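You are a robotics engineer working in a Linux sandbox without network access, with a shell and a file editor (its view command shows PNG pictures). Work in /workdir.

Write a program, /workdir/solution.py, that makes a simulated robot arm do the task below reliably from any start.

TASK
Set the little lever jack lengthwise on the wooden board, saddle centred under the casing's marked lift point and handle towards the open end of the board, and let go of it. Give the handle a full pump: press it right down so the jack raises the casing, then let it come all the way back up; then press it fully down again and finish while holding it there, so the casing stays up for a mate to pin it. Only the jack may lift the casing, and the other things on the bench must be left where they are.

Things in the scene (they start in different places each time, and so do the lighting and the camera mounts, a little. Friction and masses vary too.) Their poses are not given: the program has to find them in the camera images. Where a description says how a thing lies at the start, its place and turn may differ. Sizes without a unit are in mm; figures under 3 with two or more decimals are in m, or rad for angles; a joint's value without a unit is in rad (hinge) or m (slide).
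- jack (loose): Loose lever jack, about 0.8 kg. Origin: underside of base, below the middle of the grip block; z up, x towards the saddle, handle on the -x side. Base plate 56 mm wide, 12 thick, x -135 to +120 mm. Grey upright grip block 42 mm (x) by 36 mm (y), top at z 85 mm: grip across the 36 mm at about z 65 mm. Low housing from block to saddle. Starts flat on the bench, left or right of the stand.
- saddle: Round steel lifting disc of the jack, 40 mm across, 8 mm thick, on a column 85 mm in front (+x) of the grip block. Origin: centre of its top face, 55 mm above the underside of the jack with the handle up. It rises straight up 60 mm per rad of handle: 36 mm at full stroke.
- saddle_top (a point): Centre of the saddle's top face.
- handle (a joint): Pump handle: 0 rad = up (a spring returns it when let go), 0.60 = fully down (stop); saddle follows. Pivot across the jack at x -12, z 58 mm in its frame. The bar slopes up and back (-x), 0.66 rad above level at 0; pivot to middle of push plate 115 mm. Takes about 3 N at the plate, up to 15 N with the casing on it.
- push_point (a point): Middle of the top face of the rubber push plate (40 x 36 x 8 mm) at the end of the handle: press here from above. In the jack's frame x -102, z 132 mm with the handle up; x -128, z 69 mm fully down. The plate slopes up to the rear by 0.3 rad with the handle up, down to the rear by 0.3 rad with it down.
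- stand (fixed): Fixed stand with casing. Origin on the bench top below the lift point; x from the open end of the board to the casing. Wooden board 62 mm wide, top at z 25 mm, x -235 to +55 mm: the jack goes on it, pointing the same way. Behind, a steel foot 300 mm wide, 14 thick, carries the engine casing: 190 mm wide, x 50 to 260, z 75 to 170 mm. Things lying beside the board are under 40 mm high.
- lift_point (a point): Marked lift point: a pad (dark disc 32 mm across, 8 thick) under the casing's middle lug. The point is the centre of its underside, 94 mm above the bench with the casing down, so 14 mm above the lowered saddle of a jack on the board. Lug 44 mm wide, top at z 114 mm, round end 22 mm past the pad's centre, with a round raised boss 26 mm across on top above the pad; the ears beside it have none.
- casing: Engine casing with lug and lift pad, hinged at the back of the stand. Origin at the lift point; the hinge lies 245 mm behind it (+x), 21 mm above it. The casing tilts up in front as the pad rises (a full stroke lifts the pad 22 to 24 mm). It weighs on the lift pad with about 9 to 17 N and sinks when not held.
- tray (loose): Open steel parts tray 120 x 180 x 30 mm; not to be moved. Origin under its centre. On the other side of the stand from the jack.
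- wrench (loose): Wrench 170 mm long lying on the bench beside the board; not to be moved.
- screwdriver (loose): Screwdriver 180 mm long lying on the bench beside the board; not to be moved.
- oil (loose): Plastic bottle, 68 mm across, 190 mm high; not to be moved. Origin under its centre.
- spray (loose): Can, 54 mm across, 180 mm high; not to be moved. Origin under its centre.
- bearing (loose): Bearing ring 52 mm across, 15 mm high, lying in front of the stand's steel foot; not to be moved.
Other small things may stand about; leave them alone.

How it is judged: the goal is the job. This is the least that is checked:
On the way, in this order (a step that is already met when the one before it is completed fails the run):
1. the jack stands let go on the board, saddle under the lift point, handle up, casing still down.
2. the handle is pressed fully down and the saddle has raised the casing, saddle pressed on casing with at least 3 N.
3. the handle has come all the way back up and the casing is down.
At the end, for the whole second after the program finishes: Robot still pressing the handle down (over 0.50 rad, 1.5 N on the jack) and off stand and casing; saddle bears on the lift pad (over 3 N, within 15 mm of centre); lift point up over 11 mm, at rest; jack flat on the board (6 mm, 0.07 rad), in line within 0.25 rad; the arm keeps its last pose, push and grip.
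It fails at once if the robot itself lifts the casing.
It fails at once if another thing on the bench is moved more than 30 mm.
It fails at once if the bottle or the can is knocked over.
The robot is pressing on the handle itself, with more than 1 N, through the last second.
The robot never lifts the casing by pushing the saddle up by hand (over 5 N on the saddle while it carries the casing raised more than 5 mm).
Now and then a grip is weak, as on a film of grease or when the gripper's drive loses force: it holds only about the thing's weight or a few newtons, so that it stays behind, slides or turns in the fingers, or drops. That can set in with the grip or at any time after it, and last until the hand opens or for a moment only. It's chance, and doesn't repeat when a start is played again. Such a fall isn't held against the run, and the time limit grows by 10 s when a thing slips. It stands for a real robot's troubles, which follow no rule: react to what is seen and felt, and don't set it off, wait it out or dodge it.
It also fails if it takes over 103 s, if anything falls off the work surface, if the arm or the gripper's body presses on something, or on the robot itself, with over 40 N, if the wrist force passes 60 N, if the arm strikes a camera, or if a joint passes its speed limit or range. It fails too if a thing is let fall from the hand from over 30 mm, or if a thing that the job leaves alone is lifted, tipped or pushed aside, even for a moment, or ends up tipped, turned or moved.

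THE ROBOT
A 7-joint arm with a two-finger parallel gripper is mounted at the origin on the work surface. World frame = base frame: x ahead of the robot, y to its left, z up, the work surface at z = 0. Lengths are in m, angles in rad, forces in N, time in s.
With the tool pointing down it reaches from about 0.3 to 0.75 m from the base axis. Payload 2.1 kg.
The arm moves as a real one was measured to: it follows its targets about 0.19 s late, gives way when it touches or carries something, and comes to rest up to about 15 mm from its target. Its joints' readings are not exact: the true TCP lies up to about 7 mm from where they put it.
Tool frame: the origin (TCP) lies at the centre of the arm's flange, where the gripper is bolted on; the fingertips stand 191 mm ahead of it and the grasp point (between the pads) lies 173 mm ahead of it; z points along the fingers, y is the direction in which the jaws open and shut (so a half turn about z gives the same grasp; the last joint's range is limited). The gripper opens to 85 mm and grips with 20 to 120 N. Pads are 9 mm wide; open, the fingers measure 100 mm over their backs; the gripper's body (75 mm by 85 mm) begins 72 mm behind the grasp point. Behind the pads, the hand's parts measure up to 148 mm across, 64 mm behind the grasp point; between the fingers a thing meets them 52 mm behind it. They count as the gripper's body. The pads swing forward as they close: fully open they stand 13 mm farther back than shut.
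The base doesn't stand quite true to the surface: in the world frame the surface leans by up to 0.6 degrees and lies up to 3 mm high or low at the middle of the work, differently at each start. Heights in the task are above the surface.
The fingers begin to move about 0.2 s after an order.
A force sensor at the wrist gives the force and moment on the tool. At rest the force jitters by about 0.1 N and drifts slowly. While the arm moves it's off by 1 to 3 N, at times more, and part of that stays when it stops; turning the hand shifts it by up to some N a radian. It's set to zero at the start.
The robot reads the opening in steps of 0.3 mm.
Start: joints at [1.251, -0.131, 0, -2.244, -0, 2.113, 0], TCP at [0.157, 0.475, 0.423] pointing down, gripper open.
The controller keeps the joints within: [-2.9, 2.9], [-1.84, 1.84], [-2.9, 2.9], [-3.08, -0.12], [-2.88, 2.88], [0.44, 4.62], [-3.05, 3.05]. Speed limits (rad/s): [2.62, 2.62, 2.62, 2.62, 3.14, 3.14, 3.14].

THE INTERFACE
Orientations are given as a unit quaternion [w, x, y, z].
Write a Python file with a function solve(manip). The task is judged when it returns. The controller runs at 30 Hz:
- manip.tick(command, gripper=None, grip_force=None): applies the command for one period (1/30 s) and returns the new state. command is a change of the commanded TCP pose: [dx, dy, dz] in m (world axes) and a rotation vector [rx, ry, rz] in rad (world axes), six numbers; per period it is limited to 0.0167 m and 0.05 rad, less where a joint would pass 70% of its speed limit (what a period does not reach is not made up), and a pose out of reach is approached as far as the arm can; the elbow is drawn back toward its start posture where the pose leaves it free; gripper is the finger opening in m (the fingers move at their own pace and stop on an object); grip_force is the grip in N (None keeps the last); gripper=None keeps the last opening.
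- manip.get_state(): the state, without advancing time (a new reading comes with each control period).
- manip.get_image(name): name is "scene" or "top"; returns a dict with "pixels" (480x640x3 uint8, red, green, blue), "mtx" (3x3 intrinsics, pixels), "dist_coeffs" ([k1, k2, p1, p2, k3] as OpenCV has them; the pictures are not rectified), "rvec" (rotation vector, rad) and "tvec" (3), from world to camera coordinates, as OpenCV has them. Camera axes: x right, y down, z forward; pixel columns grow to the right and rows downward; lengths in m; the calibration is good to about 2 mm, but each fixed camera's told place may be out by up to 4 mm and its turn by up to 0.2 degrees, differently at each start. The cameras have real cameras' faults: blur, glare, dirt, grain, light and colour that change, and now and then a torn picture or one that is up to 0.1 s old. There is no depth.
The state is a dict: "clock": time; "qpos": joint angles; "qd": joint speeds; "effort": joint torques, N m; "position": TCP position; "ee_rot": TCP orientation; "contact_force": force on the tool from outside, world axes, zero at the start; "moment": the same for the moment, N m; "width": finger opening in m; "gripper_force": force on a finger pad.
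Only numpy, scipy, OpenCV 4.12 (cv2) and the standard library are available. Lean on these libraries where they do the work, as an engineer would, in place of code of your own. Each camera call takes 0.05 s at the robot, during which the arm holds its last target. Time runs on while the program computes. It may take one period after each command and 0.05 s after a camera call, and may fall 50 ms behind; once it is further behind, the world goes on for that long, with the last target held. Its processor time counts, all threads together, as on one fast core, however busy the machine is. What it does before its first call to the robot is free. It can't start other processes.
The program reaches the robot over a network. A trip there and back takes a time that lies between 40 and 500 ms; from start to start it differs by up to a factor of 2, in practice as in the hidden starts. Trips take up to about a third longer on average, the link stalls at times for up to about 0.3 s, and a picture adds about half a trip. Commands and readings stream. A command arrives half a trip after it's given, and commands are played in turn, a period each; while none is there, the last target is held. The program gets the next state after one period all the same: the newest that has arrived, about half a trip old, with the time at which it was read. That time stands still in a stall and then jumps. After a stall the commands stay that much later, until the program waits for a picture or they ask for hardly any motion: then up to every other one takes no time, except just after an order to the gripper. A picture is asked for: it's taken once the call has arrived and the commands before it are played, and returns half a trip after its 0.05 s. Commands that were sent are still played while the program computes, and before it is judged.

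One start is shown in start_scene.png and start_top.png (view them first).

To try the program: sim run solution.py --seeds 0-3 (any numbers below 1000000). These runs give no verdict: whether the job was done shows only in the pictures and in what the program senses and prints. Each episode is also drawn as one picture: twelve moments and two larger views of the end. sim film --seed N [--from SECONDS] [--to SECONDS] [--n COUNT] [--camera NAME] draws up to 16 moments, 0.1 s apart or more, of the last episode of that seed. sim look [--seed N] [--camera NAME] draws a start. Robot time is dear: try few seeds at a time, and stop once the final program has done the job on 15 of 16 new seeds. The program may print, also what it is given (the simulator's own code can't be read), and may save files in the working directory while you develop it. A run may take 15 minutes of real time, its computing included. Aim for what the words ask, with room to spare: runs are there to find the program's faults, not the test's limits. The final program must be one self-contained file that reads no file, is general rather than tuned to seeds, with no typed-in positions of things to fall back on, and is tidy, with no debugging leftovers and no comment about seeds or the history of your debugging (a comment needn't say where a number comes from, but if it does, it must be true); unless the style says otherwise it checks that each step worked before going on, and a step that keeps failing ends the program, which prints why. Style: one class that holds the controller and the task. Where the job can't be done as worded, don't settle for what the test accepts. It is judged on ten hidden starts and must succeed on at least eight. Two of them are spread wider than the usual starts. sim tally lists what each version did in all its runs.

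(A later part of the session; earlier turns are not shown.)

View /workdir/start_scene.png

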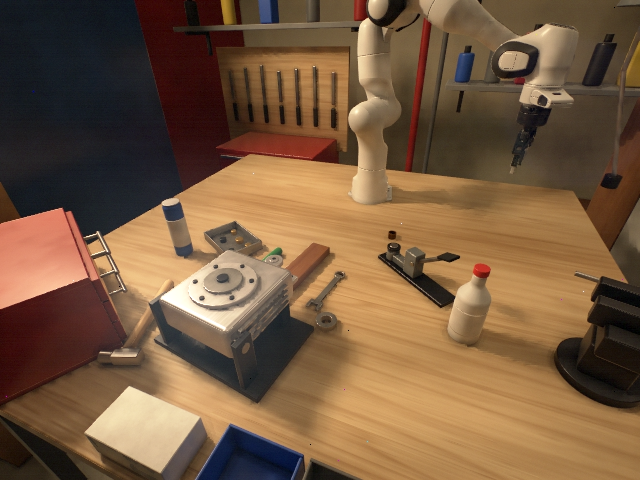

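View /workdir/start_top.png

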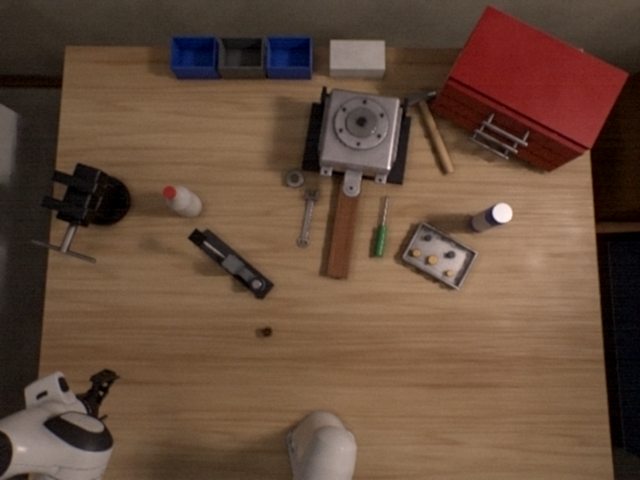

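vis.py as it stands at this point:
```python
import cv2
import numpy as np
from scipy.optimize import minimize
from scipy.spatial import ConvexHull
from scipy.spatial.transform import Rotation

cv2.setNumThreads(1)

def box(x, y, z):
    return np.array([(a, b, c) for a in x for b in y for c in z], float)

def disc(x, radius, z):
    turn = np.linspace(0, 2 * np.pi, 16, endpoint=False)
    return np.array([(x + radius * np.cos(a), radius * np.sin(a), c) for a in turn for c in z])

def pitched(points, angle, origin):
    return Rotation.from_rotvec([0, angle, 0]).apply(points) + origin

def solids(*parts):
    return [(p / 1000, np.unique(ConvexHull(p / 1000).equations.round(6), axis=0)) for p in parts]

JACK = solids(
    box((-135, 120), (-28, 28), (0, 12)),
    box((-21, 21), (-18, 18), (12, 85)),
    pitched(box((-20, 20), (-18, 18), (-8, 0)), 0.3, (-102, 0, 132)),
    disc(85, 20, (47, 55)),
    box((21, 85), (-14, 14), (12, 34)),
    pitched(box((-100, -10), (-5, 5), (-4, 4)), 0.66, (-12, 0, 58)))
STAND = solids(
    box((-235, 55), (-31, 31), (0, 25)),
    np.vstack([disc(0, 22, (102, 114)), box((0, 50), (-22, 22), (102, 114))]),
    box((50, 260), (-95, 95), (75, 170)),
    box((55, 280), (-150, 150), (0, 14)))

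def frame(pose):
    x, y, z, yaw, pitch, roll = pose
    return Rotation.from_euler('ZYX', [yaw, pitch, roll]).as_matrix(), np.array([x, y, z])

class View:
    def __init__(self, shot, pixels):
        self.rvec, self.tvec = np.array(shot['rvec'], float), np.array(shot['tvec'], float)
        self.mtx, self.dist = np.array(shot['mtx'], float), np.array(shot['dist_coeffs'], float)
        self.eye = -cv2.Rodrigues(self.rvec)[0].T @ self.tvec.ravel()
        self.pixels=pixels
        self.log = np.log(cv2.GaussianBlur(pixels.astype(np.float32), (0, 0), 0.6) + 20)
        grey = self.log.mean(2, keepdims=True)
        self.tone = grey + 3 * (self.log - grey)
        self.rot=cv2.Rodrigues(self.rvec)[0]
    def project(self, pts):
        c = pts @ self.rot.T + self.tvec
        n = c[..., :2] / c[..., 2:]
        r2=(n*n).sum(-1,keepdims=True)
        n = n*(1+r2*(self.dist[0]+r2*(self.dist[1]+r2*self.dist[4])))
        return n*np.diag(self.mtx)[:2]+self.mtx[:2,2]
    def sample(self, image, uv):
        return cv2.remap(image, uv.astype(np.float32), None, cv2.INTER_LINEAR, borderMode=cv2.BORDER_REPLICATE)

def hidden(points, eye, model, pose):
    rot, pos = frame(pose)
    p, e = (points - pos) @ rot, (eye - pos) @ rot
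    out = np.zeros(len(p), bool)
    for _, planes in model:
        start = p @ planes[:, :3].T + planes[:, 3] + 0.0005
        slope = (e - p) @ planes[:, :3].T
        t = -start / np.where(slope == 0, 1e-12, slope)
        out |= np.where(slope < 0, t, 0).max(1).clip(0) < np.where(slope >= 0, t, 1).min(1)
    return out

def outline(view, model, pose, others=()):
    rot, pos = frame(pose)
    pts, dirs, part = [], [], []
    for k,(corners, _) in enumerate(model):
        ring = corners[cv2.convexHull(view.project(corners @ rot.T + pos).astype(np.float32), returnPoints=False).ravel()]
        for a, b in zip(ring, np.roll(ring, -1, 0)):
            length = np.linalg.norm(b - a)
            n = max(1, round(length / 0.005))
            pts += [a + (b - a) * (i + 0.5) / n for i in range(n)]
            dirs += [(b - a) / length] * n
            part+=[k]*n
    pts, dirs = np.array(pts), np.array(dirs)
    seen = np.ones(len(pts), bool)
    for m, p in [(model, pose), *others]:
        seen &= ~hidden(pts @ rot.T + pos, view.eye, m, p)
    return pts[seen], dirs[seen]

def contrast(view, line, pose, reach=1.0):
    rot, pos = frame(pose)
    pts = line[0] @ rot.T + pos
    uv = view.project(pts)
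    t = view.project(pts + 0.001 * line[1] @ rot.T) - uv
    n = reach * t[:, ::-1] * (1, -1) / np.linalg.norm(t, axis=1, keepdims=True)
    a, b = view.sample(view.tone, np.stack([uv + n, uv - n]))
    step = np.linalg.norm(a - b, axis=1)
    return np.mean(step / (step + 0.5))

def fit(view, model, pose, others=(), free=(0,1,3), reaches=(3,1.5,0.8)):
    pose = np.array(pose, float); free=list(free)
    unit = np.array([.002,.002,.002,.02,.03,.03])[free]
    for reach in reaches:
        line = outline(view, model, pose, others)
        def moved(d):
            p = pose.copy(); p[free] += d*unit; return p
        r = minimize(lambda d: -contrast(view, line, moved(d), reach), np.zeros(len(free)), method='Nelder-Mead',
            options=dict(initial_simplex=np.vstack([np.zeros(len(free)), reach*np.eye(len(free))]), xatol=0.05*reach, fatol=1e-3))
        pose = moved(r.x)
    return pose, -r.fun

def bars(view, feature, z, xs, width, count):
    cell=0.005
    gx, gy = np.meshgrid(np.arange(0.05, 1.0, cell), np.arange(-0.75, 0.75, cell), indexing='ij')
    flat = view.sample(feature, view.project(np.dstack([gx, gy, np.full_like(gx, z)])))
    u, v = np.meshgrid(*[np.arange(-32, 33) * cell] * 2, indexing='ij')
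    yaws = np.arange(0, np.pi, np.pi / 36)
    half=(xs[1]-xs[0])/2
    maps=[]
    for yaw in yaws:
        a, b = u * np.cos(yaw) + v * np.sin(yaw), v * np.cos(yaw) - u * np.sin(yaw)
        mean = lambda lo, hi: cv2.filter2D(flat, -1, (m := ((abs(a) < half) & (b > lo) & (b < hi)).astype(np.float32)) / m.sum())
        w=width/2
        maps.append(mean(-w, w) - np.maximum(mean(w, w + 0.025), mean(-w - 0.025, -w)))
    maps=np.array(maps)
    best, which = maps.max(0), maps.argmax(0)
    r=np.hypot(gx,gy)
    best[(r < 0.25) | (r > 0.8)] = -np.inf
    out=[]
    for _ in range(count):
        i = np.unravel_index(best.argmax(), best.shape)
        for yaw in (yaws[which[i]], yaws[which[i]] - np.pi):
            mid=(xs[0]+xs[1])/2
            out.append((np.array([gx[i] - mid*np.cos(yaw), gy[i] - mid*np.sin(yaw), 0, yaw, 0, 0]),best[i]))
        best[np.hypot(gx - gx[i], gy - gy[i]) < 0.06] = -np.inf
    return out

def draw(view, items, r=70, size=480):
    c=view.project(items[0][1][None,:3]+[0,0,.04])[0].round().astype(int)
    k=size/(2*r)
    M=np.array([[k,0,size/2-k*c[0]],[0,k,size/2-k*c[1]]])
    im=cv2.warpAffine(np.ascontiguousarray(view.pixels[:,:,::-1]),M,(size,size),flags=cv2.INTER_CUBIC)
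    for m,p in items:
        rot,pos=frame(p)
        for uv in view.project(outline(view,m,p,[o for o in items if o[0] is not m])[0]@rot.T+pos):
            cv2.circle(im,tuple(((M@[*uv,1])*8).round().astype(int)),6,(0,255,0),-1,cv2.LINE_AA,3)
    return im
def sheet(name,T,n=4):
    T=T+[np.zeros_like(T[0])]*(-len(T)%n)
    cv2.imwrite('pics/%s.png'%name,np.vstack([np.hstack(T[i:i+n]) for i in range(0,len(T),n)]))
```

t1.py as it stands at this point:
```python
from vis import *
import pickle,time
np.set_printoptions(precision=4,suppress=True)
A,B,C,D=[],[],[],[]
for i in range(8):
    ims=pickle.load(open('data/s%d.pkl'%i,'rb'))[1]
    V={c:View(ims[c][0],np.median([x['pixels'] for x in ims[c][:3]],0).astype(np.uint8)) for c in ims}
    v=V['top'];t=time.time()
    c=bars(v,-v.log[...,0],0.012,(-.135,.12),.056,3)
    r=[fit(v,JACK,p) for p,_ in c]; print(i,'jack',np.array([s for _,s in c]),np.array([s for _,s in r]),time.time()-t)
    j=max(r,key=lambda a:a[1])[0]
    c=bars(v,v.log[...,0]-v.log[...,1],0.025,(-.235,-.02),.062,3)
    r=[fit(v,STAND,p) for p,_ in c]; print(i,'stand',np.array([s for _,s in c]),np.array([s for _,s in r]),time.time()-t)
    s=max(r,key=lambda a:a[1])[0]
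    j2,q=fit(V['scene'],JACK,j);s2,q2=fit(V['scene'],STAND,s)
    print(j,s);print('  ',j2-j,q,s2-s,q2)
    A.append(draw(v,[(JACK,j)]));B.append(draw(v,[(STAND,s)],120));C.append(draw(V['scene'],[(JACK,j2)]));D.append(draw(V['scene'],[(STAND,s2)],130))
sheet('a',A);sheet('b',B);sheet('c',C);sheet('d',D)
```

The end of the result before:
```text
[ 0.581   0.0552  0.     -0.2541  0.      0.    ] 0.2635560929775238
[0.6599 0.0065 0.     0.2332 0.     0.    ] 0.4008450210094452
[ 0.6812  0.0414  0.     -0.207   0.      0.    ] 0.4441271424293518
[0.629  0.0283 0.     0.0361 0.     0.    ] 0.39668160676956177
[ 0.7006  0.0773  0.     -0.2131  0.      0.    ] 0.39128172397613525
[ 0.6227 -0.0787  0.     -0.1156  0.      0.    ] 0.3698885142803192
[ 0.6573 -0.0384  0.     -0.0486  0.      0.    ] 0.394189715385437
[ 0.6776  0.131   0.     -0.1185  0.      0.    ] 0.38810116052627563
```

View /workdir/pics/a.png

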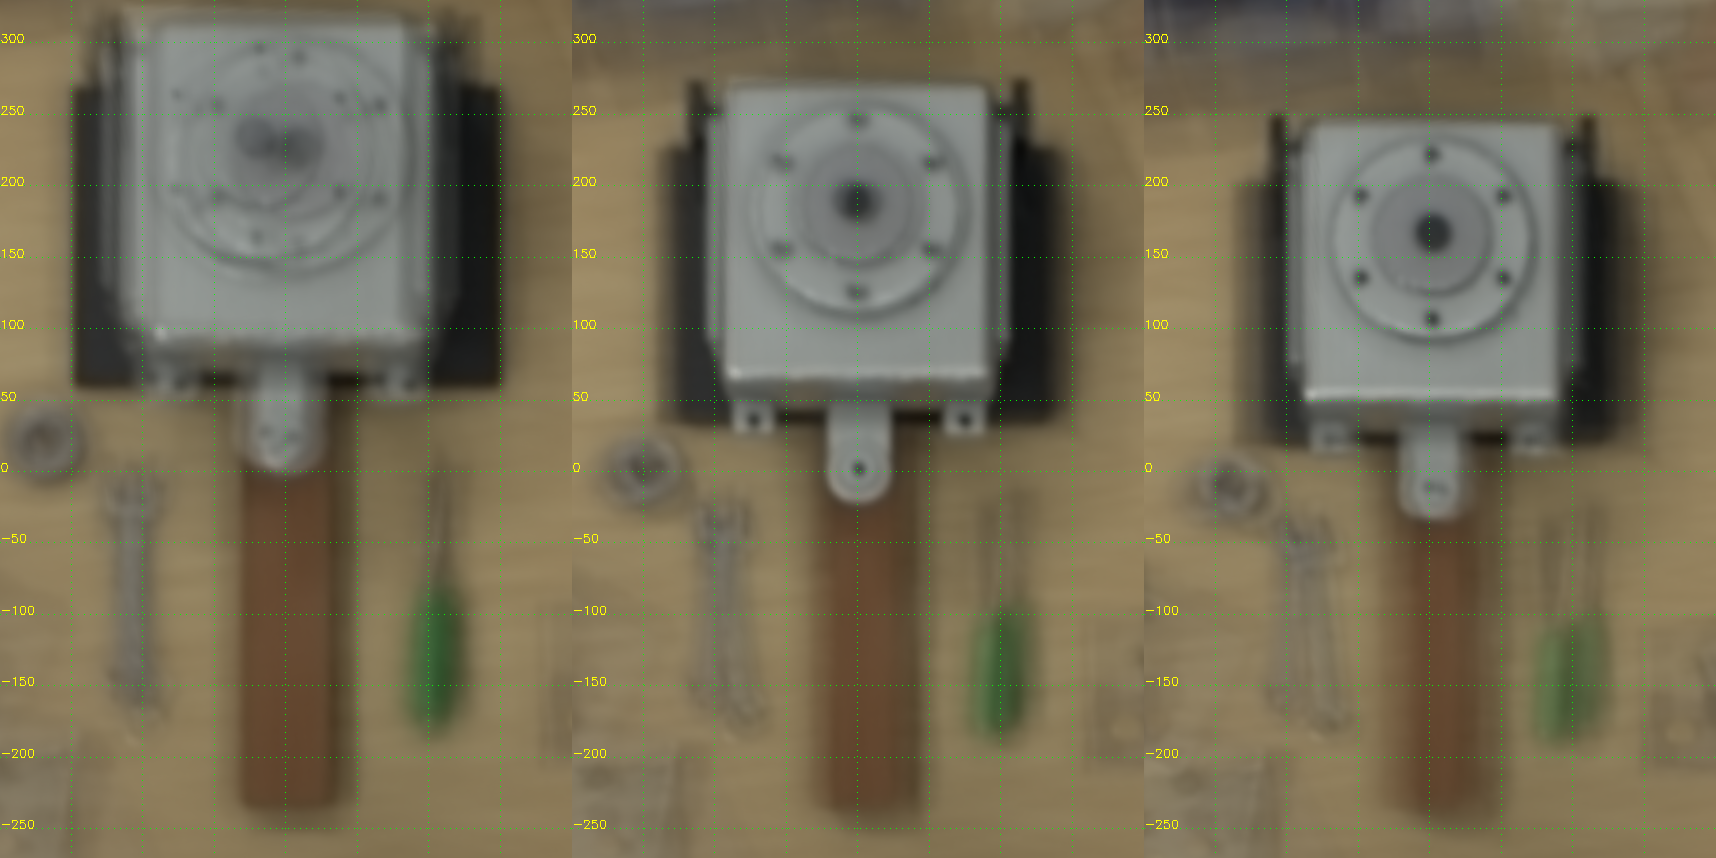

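```bash
cd /workdir; python3 - <<'E'
s=open('vis.py').read()
s=s.replace("box((50, 260), (-95, 95), (75, 170))","box((50, 245), (-95, 95), (75, 170))").replace("box((55, 280), (-150, 150), (0, 14))","box((60, 270), (-150, 150), (0, 14))")
a=s.index('def outline');b=s.index('def draw')
s=s[:a]+'''def outline(view, model, pose, others=()):
    rot, pos = frame(pose)
    starts, ends = [], []
    for corners, _ in model:
        flat = view.project(corners @ rot.T + pos).astype(np.float32)
        ring = corners[cv2.convexHull(flat, returnPoints=False).ravel()]
        starts.append(ring)
        ends.append(np.roll(ring, -1, 0))
    starts, edges = np.vstack(starts), np.vstack(ends) - np.vstack(starts)
    counts = np.ceil(np.linalg.norm(edges, axis=1) / 0.006).astype(int)
    share = np.concatenate([(np.arange(n) + 0.5) / n for n in counts])
    dirs = np.repeat(edges, counts, 0)
    pts = np.repeat(starts, counts, 0) + share[:, None] * dirs
    seen = np.ones(len(pts), bool)
    for m, p in [(model, pose), *others]:
        seen &= ~hidden(pts @ rot.T + pos, view.eye, m, p)
    return pts[seen], dirs[seen]

def placed(pts, pose):
    rot,pos=frame(pose); return pts@rot.T+pos

from scipy.stats import qmc
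def profiles(view, model, pose, span, others):
    pts, dirs = outline(view, model, pose, others)
    uv = view.project(placed(pts, pose))
    t = view.project(placed(pts + 0.01 * dirs, pose)) - uv
    normal = t[:, ::-1] * (1, -1) / np.linalg.norm(t, axis=1, keepdims=True)
    shift = np.array([((view.project(placed(pts, pose + 0.01 * d)) - uv) * normal).sum(1) / 0.01 for d in np.diag(span)])
    reach = max(0.8, 0.2*np.abs(shift).max())
    far = np.abs(shift).sum(0).max()
    offsets = np.linspace(-far, far, 81)
    a, b = (view.sample(view.tone, uv[:, None] + (offsets + r)[:, None] * normal[:, None]) for r in (reach, -reach))
    step = np.linalg.norm(a - b, axis=2)
    return shift * 40 / far, step / (step + 0.5)

TRIALS = np.vstack([np.zeros(6), 2 * qmc.Sobol(6, seed=0).random(1024) - 1]).astype(np.float32)
def fit(view, model, pose, span=(.025,.025,0,.12,0,0), others=(), rounds=5, shrink=0.45):
    pose, span = np.array(pose, float), np.array(span, float)
    for _ in range(rounds):
        shift, edge = profiles(view, model, pose, span, others)
        at = (TRIALS @ shift.astype(np.float32) + 40.5).astype(np.int32) + 81 * np.arange(len(edge), dtype=np.int32)
        scores = edge.take(at).mean(1)
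        pose = pose + TRIALS[scores.argmax()] * span
        span = span * shrink
    return pose, float(scores.max())

def bars(view, feature, z, xs, width, count, avoid=None):
    cell=0.007
    gx, gy = np.meshgrid(np.arange(0.05, 0.95, cell), np.arange(-0.8, 0.8, cell), indexing='ij')
    flat = view.sample(feature, view.project(np.dstack([gx, gy, np.full_like(gx, z)])))
    u, v = np.meshgrid(*[np.arange(-24, 25) * cell] * 2, indexing='ij')
    yaws = np.arange(0, np.pi, np.pi / 24)
    half=(xs[1]-xs[0])/2
    maps=[]
    for yaw in yaws:
        a, b = u * np.cos(yaw) + v * np.sin(yaw), v * np.cos(yaw) - u * np.sin(yaw)
        inner = (abs(a) < half) & (abs(b) < width/2)
        rim = (abs(a) < half+.02) & (abs(b) < width/2+.02) & ~inner
        sides=[cv2.filter2D(flat, -1, inner/inner.sum() - m/m.sum()) for m in (rim&(b>0), rim&(b<0))]
        maps.append(np.minimum(*sides))
    maps=np.array(maps)
    best, which = maps.max(0), maps.argmax(0)
    r=np.hypot(gx,gy)
    best[(r < 0.25) | (r > 0.8)] = -np.inf
    if avoid is not None:
        rot,pos=frame(avoid); l=(np.dstack([gx,gy,0*gx])-pos)@rot
        best[(l[...,0]>.04)&(abs(l[...,1])<.18)]=-np.inf
    out=[]
    for _ in range(count):
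        i = np.unravel_index(best.argmax(), best.shape)
        for yaw in (yaws[which[i]], yaws[which[i]] - np.pi):
            mid=(xs[0]+xs[1])/2
            out.append((np.array([gx[i] - mid*np.cos(yaw), gy[i] - mid*np.sin(yaw), 0, yaw, 0, 0]),best[i]))
        best[np.hypot(gx - gx[i], gy - gy[i]) < 0.05] = -np.inf
    return out

'''+s[b:]
open('vis.py','w').write(s)
E
cat > t1.py <<'E'
from vis import *
import pickle,time
np.set_printoptions(precision=4,suppress=True)
A,B,C,D=[],[],[],[]
for i in range(8):
    ims=pickle.load(open('data/s%d.pkl'%i,'rb'))[1]
    V={c:View(ims[c][0],np.median([x['pixels'] for x in ims[c][:3]],0).astype(np.uint8)) for c in ims}
    v=V['top'];t=time.time()
    c=bars(v,v.log[...,0]-v.log[...,1],0.025,(-.235,-.02),.062,2);t1=time.time()-t
    r=[fit(v,STAND,p,(.04,.04,0,.12,0,0),rounds=6) for p,_ in c]; print(i,'stand',np.array([s for _,s in c]),np.array([s for _,s in r]),t1,time.time()-t)
    s=max(r,key=lambda a:a[1])[0]
    c=bars(v,-v.log[...,0],0.012,(-.135,.12),.056,3,s)
    r=[fit(v,JACK,p,(.04,.04,0,.2,0,0),rounds=6) for p,_ in c]; print(i,'jack',np.array([s for _,s in c]),np.array([s for _,s in r]),time.time()-t)
    j=max(r,key=lambda a:a[1])[0]
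    j2,q=fit(V['scene'],JACK,j);s2,q2=fit(V['scene'],STAND,s)
    print(j,s);print('  ',j2-j,q,s2-s,q2)
    A.append(draw(v,[(JACK,j)]));B.append(draw(v,[(STAND,s)],120));C.append(draw(V['scene'],[(JACK,j2)]));D.append(draw(V['scene'],[(STAND,s2)],130))
sheet('a',A+B);sheet('d',D)
E
OPENBLAS_NUM_THREADS=1 python3 t1.py
```

View /workdir/pics/a.png

View /workdir/pics/d.png

```text
0 stand [0.101  0.101  0.0721 0.0721] [0.1097 0.3434 0.1036 0.3435] 1.2282869815826416 1.699620008468628
0 jack [0.5647 0.5647 0.5431 0.5431 0.5172 0.5172] [0.3631 0.4376 0.2093 0.2109 0.2333 0.2136] 3.485426187515259
[ 0.4439 -0.3037  0.     -0.927   0.      0.    ] [ 0.5847  0.0554  0.     -0.2437  0.      0.    ]
   [-0.0137 -0.0058  0.      0.0205  0.      0.    ] 0.6026242971420288 [-0.0032 -0.0092  0.      0.003   0.      0.    ] 0.4041772484779358
1 stand [0.1611 0.1611 0.1262 0.1262] [0.4135 0.1136 0.4136 0.1136] 1.2210426330566406 1.6278860569000244
1 jack [0.8424 0.8424 0.5534 0.5534 0.4565 0.4565] [0.2097 0.2145 0.3444 0.4536 0.2927 0.3129] 3.288282632827759
[ 0.5534 -0.3443  0.     -1.4797  0.      0.    ] [0.6601 0.0057 0.     0.224  0.     0.    ]
   [ 0.0091 -0.0032  0.     -0.0025  0.      0.    ] 0.5605645775794983 [ 0.0177 -0.0025  0.     -0.0005  0.      0.    ] 0.32292842864990234
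2 stand [0.1183 0.1183 0.0926 0.0926] [0.1363 0.4887 0.1948 0.2887] 1.217984914779663 1.6437656879425049
2 jack [0.7207 0.7207 0.6667 0.6667 0.6321 0.6321] [0.2398 0.2571 0.3733 0.5151 0.2846 0.2363] 3.32281756401062
[ 0.4932 -0.2502  0.     -0.2662  0.      0.    ] [ 0.6852  0.041   0.     -0.204   0.      0.    ]
   [0.001  0.0075 0.     0.0058 0.     0.    ] 0.6067900657653809 [ 0.0032 -0.0004  0.     -0.0047  0.      0.    ] 0.3953397572040558
3 stand [0.0998 0.0998 0.0646 0.0646] [0.3907 0.1223 0.2053 0.1525] 1.273775339126587 1.7070121765136719
3 jack [0.518  0.518  0.5179 0.5179 0.4948 0.4948] [0.2454 0.214  0.2237 0.2217 0.5291 0.41  ] 3.4438018798828125
[ 0.5199 -0.3115  0.      1.8041  0.      0.    ] [0.6307 0.0279 0.     0.0219 0.     0.    ]
   [ 0.0058  0.0061  0.     -0.0041  0.      0.    ] 0.5971456170082092 [-0.0029  0.0024  0.      0.0172  0.      0.    ] 0.3804489076137543
4 stand [0.1324 0.1324 0.1062 0.1062] [0.1384 0.4388 0.1552 0.3591] 1.2856454849243164 1.7232885360717773
4 jack [0.5563 0.5563 0.4315 0.4315 0.3748 0.3748] [0.2327 0.2328 0.2601 0.2723 0.4983 0.3406] 3.495612382888794
[ 0.4894 -0.3986  0.      0.8221  0.      0.    ] [ 0.7033  0.0773  0.     -0.2096  0.      0.    ]
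   [-0.0036 -0.0055  0.      0.0077  0.      0.    ] 0.5382859110832214 [-0.0015  0.0001  0.      0.0052  0.      0.    ] 0.31207725405693054
5 stand [0.084  0.084  0.0634 0.0634] [0.1092 0.4152 0.1566 0.1431] 1.2986342906951904 1.7318356037139893
5 jack [0.7645 0.7645 0.4659 0.4659 0.4297 0.4297] [0.1965 0.2012 0.3232 0.3802 0.1856 0.2038] 3.4968717098236084
[ 0.5075  0.265   0.     -1.7045  0.      0.    ] [ 0.6233 -0.0792  0.     -0.1182  0.      0.    ]
   [-0.0026 -0.0016  0.      0.0084  0.      0.    ] 0.6539067625999451 [ 0.0128 -0.0028  0.      0.01    0.      0.    ] 0.45409101247787476
6 stand [0.1306 0.1306 0.0927 0.0927] [0.425  0.1345 0.425  0.1019] 1.3072631359100342 1.7418553829193115
6 jack [0.6265 0.6265 0.5356 0.5356 0.5039 0.5039] [0.2781 0.2881 0.2826 0.293  0.3738 0.5106] 3.5235109329223633
[ 0.5958  0.3082  0.     -1.4492  0.      0.    ] [ 0.6593 -0.0406  0.     -0.0637  0.      0.    ]
   [0.0002 0.0003 0.     0.0001 0.     0.    ] 0.469811350107193 [0.015  0.001  0.     0.0047 0.     0.    ] 0.36900919675827026
7 stand [0.0742 0.0742 0.0654 0.0654] [0.1406 0.4048 0.1812 0.1226] 1.3075056076049805 1.7445111274719238
7 jack [0.5909 0.5909 0.5605 0.5605 0.5069 0.5069] [0.2154 0.2193 0.2548 0.2356 0.4947 0.35  ] 3.5196869373321533
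[ 0.398  -0.3969  0.      2.5136  0.      0.    ] [ 0.6797  0.1301  0.     -0.1213  0.      0.    ]
   [0.0007 0.0039 0.     0.0123 0.     0.    ] 0.6263206005096436 [-0.0045  0.0009  0.     -0.0173  0.      0.    ] 0.3975987732410431
```

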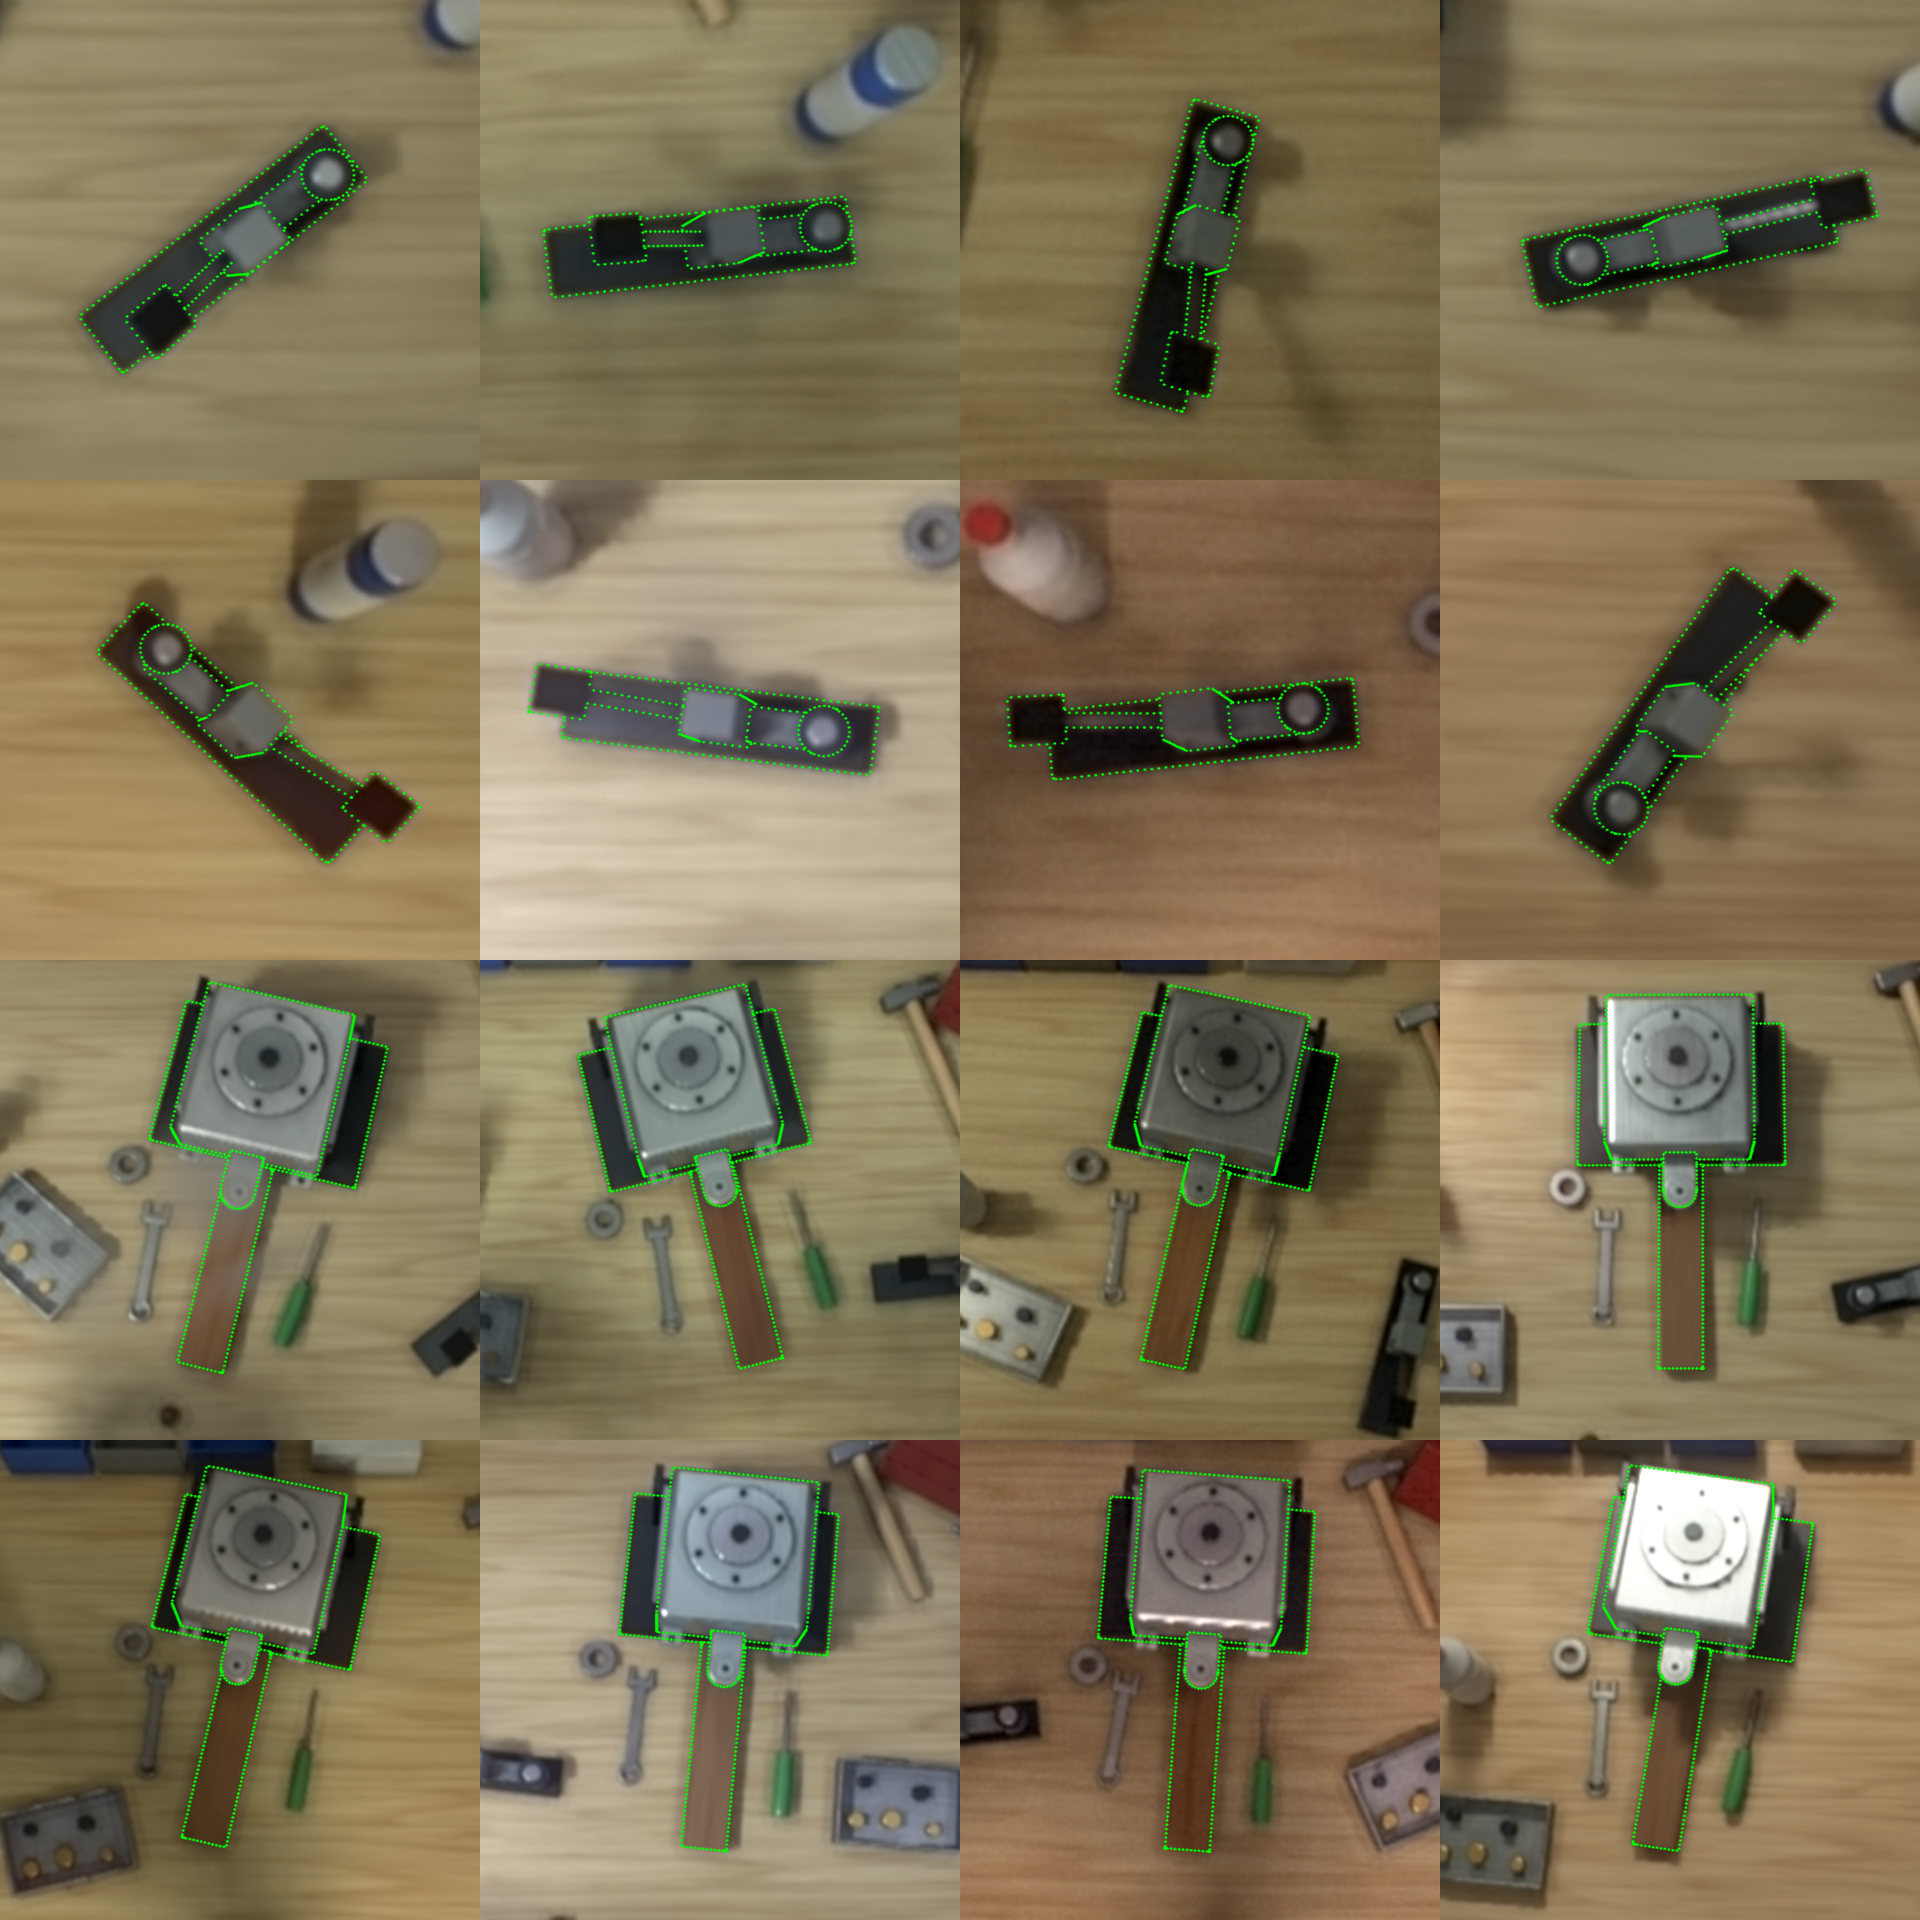

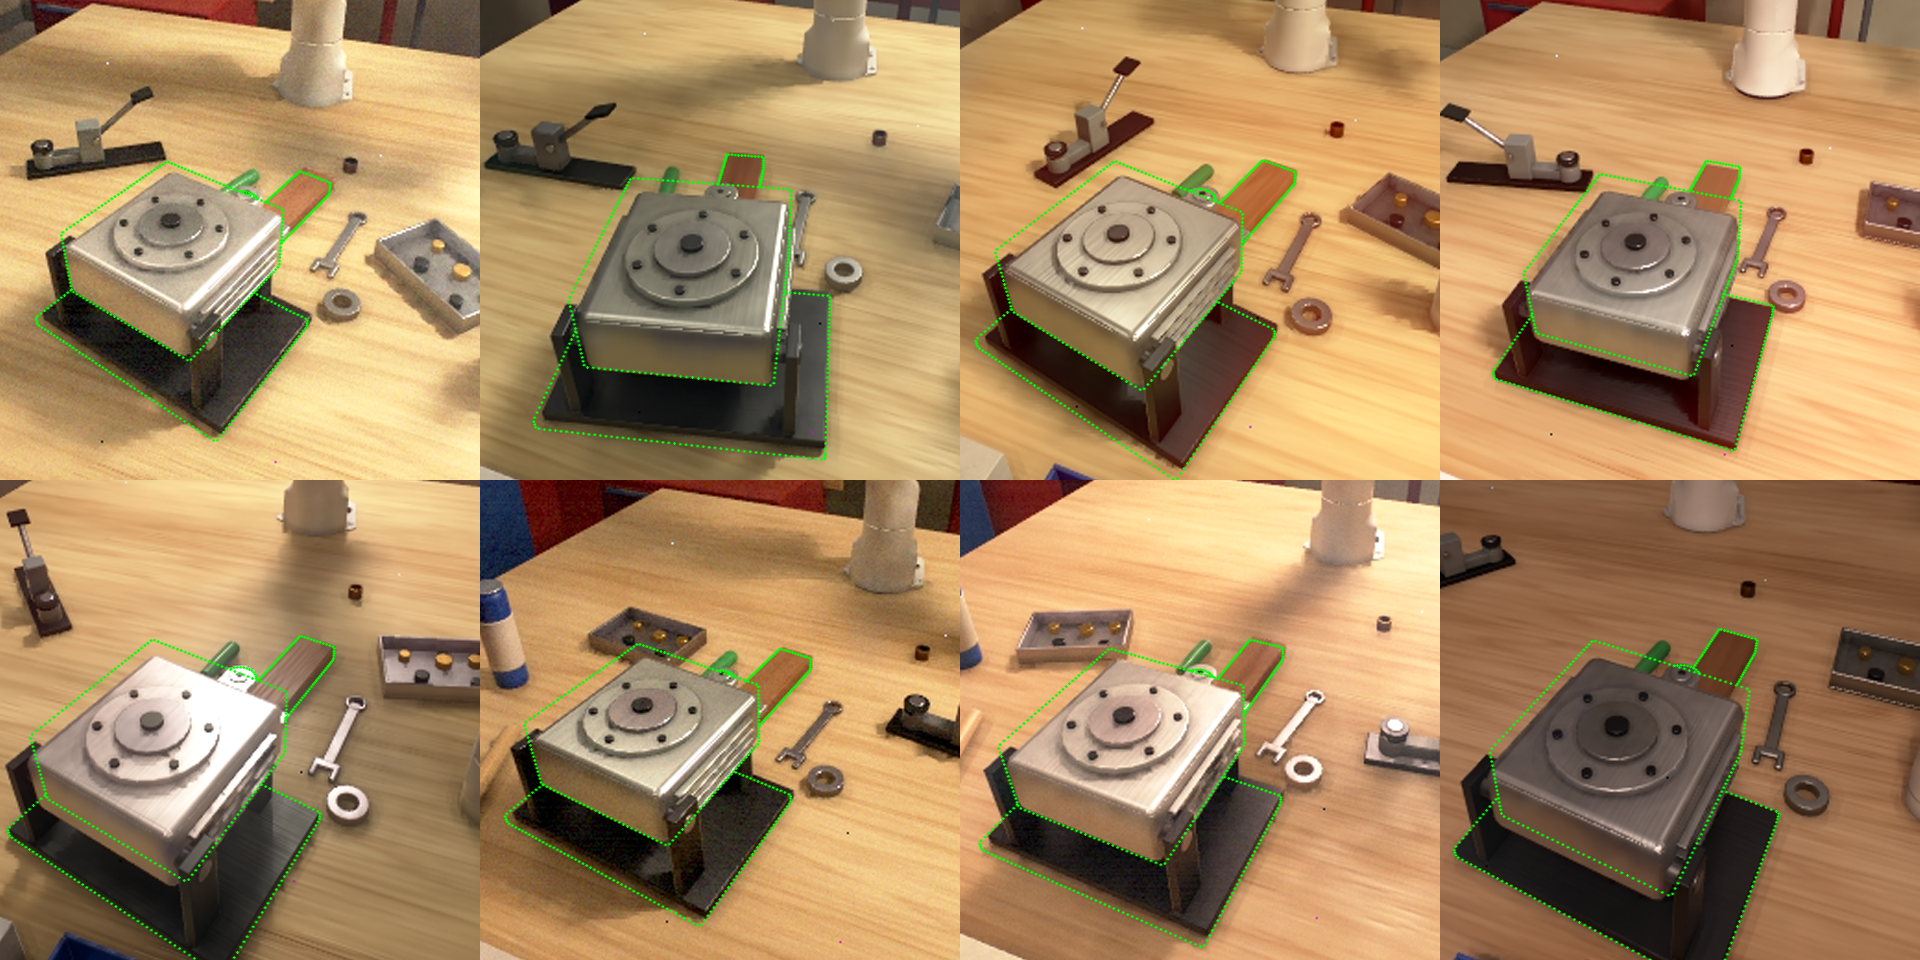

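```bash
cd /workdir; cat > t3.py <<'E'
from vis import *
import pickle,time
np.set_printoptions(precision=4,suppress=True,linewidth=150)
P=[(0.5847,.0554,-.2437),(0.6601,0.0057,.224),(0.6852,0.041,-0.204),(0.6307,0.0279,0.022),(0.7033,0.0773,-0.2097),(0.6233,-0.0792,-0.1182),(0.6593,-0.0406,-0.0637),(0.6797,0.1301,-0.1213)]
def mk(d):
    return solids(box((-235, 55), (-31, 31), (0, 25)),
    np.vstack([disc(0, 22, (102, 114)), box((0, 50), (-22, 22), (102, 114))]),
    box((d['x0'], d['x1']), (-d['w'], d['w']), (75, d['z1'])),
    box((d['f0'], d['f1']), (-150, 150), (0, 14)),
    disc(d['cx'],d['cr'],(d['cz']-8,d['cz'])))
d=dict(x0=50,x1=256,w=93,z1=152,f0=60,f1=270,cx=160,cr=11,cz=178)
VS=[]
for i in range(8):
    ims=pickle.load(open('data/s%d.pkl'%i,'rb'))[1]
    for c in ims: VS.append([View(ims[c][0],np.median([x['pixels'] for x in ims[c]],0).astype(np.uint8)),np.array([*P[i][:2],0,P[i][2],0,0])])
for it in range(3):
    M=mk(d)
    for k,e in enumerate(VS): e[1],q=fit(e[0],M,e[1],(.012,.012,.008*(k%2),.05,0,0))
    for k in d:
        sc=[];R=np.arange(-6,7,2) if it==0 else np.arange(-2,3)
        for o in R:
            M=mk({**d,k:d[k]+o}); sc.append(np.sum([profiles(v,M,p,np.array([1e-3,0,0,0,0,0]),())[1][:,40].mean() for v,p in VS]))
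        d[k]+=int(R[np.argmax(sc)])
    print(d,max(sc)/16)
M=mk(d)
for a,b in zip(VS[::2],VS[1::2]): print(a[1],b[1]-a[1])
sheet('d',[draw(v,[(M,p)],130) for v,p in VS[:8]])
E
OPENBLAS_NUM_THREADS=1 python3 t3.py
```

View /workdir/pics/d.png

```text
{'x0': 54, 'x1': 256, 'w': 93, 'z1': 152, 'f0': 60, 'f1': 270, 'cx': 166, 'cr': 11, 'cz': 180} 0.46556866
{'x0': 54, 'x1': 256, 'w': 93, 'z1': 151, 'f0': 61, 'f1': 270, 'cx': 167, 'cr': 11, 'cz': 180} 0.47071895
{'x0': 54, 'x1': 256, 'w': 93, 'z1': 151, 'f0': 62, 'f1': 270, 'cx': 167, 'cr': 11, 'cz': 179} 0.4727354
[ 0.5815  0.0555  0.     -0.2467  0.      0.    ] [-0.0093 -0.0054  0.0021  0.0079  0.      0.    ]
[0.6582 0.0058 0.     0.2293 0.     0.    ] [ 0.0045 -0.007  -0.0081 -0.0032  0.      0.    ]
[ 0.6837  0.0404  0.     -0.2104  0.      0.    ] [-0.0103 -0.0004 -0.0081  0.0077  0.      0.    ]
[0.6275 0.0281 0.     0.037  0.     0.    ] [-0.005   0.001  -0.0067  0.0024  0.      0.    ]
[ 0.7011  0.0775  0.     -0.2139  0.      0.    ] [ 0.0015  0.     -0.0002  0.0111  0.      0.    ]
[ 0.6215 -0.078   0.     -0.1104  0.      0.    ] [ 0.0008 -0.0062 -0.0068  0.0086  0.      0.    ]
[ 0.6578 -0.0388  0.     -0.0542  0.      0.    ] [ 0.0039 -0.0006 -0.002  -0.0005  0.      0.    ]
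[ 0.6769  0.1292  0.     -0.1304  0.      0.    ] [-0.0018  0.0017  0.0003 -0.0098  0.      0.    ]
```

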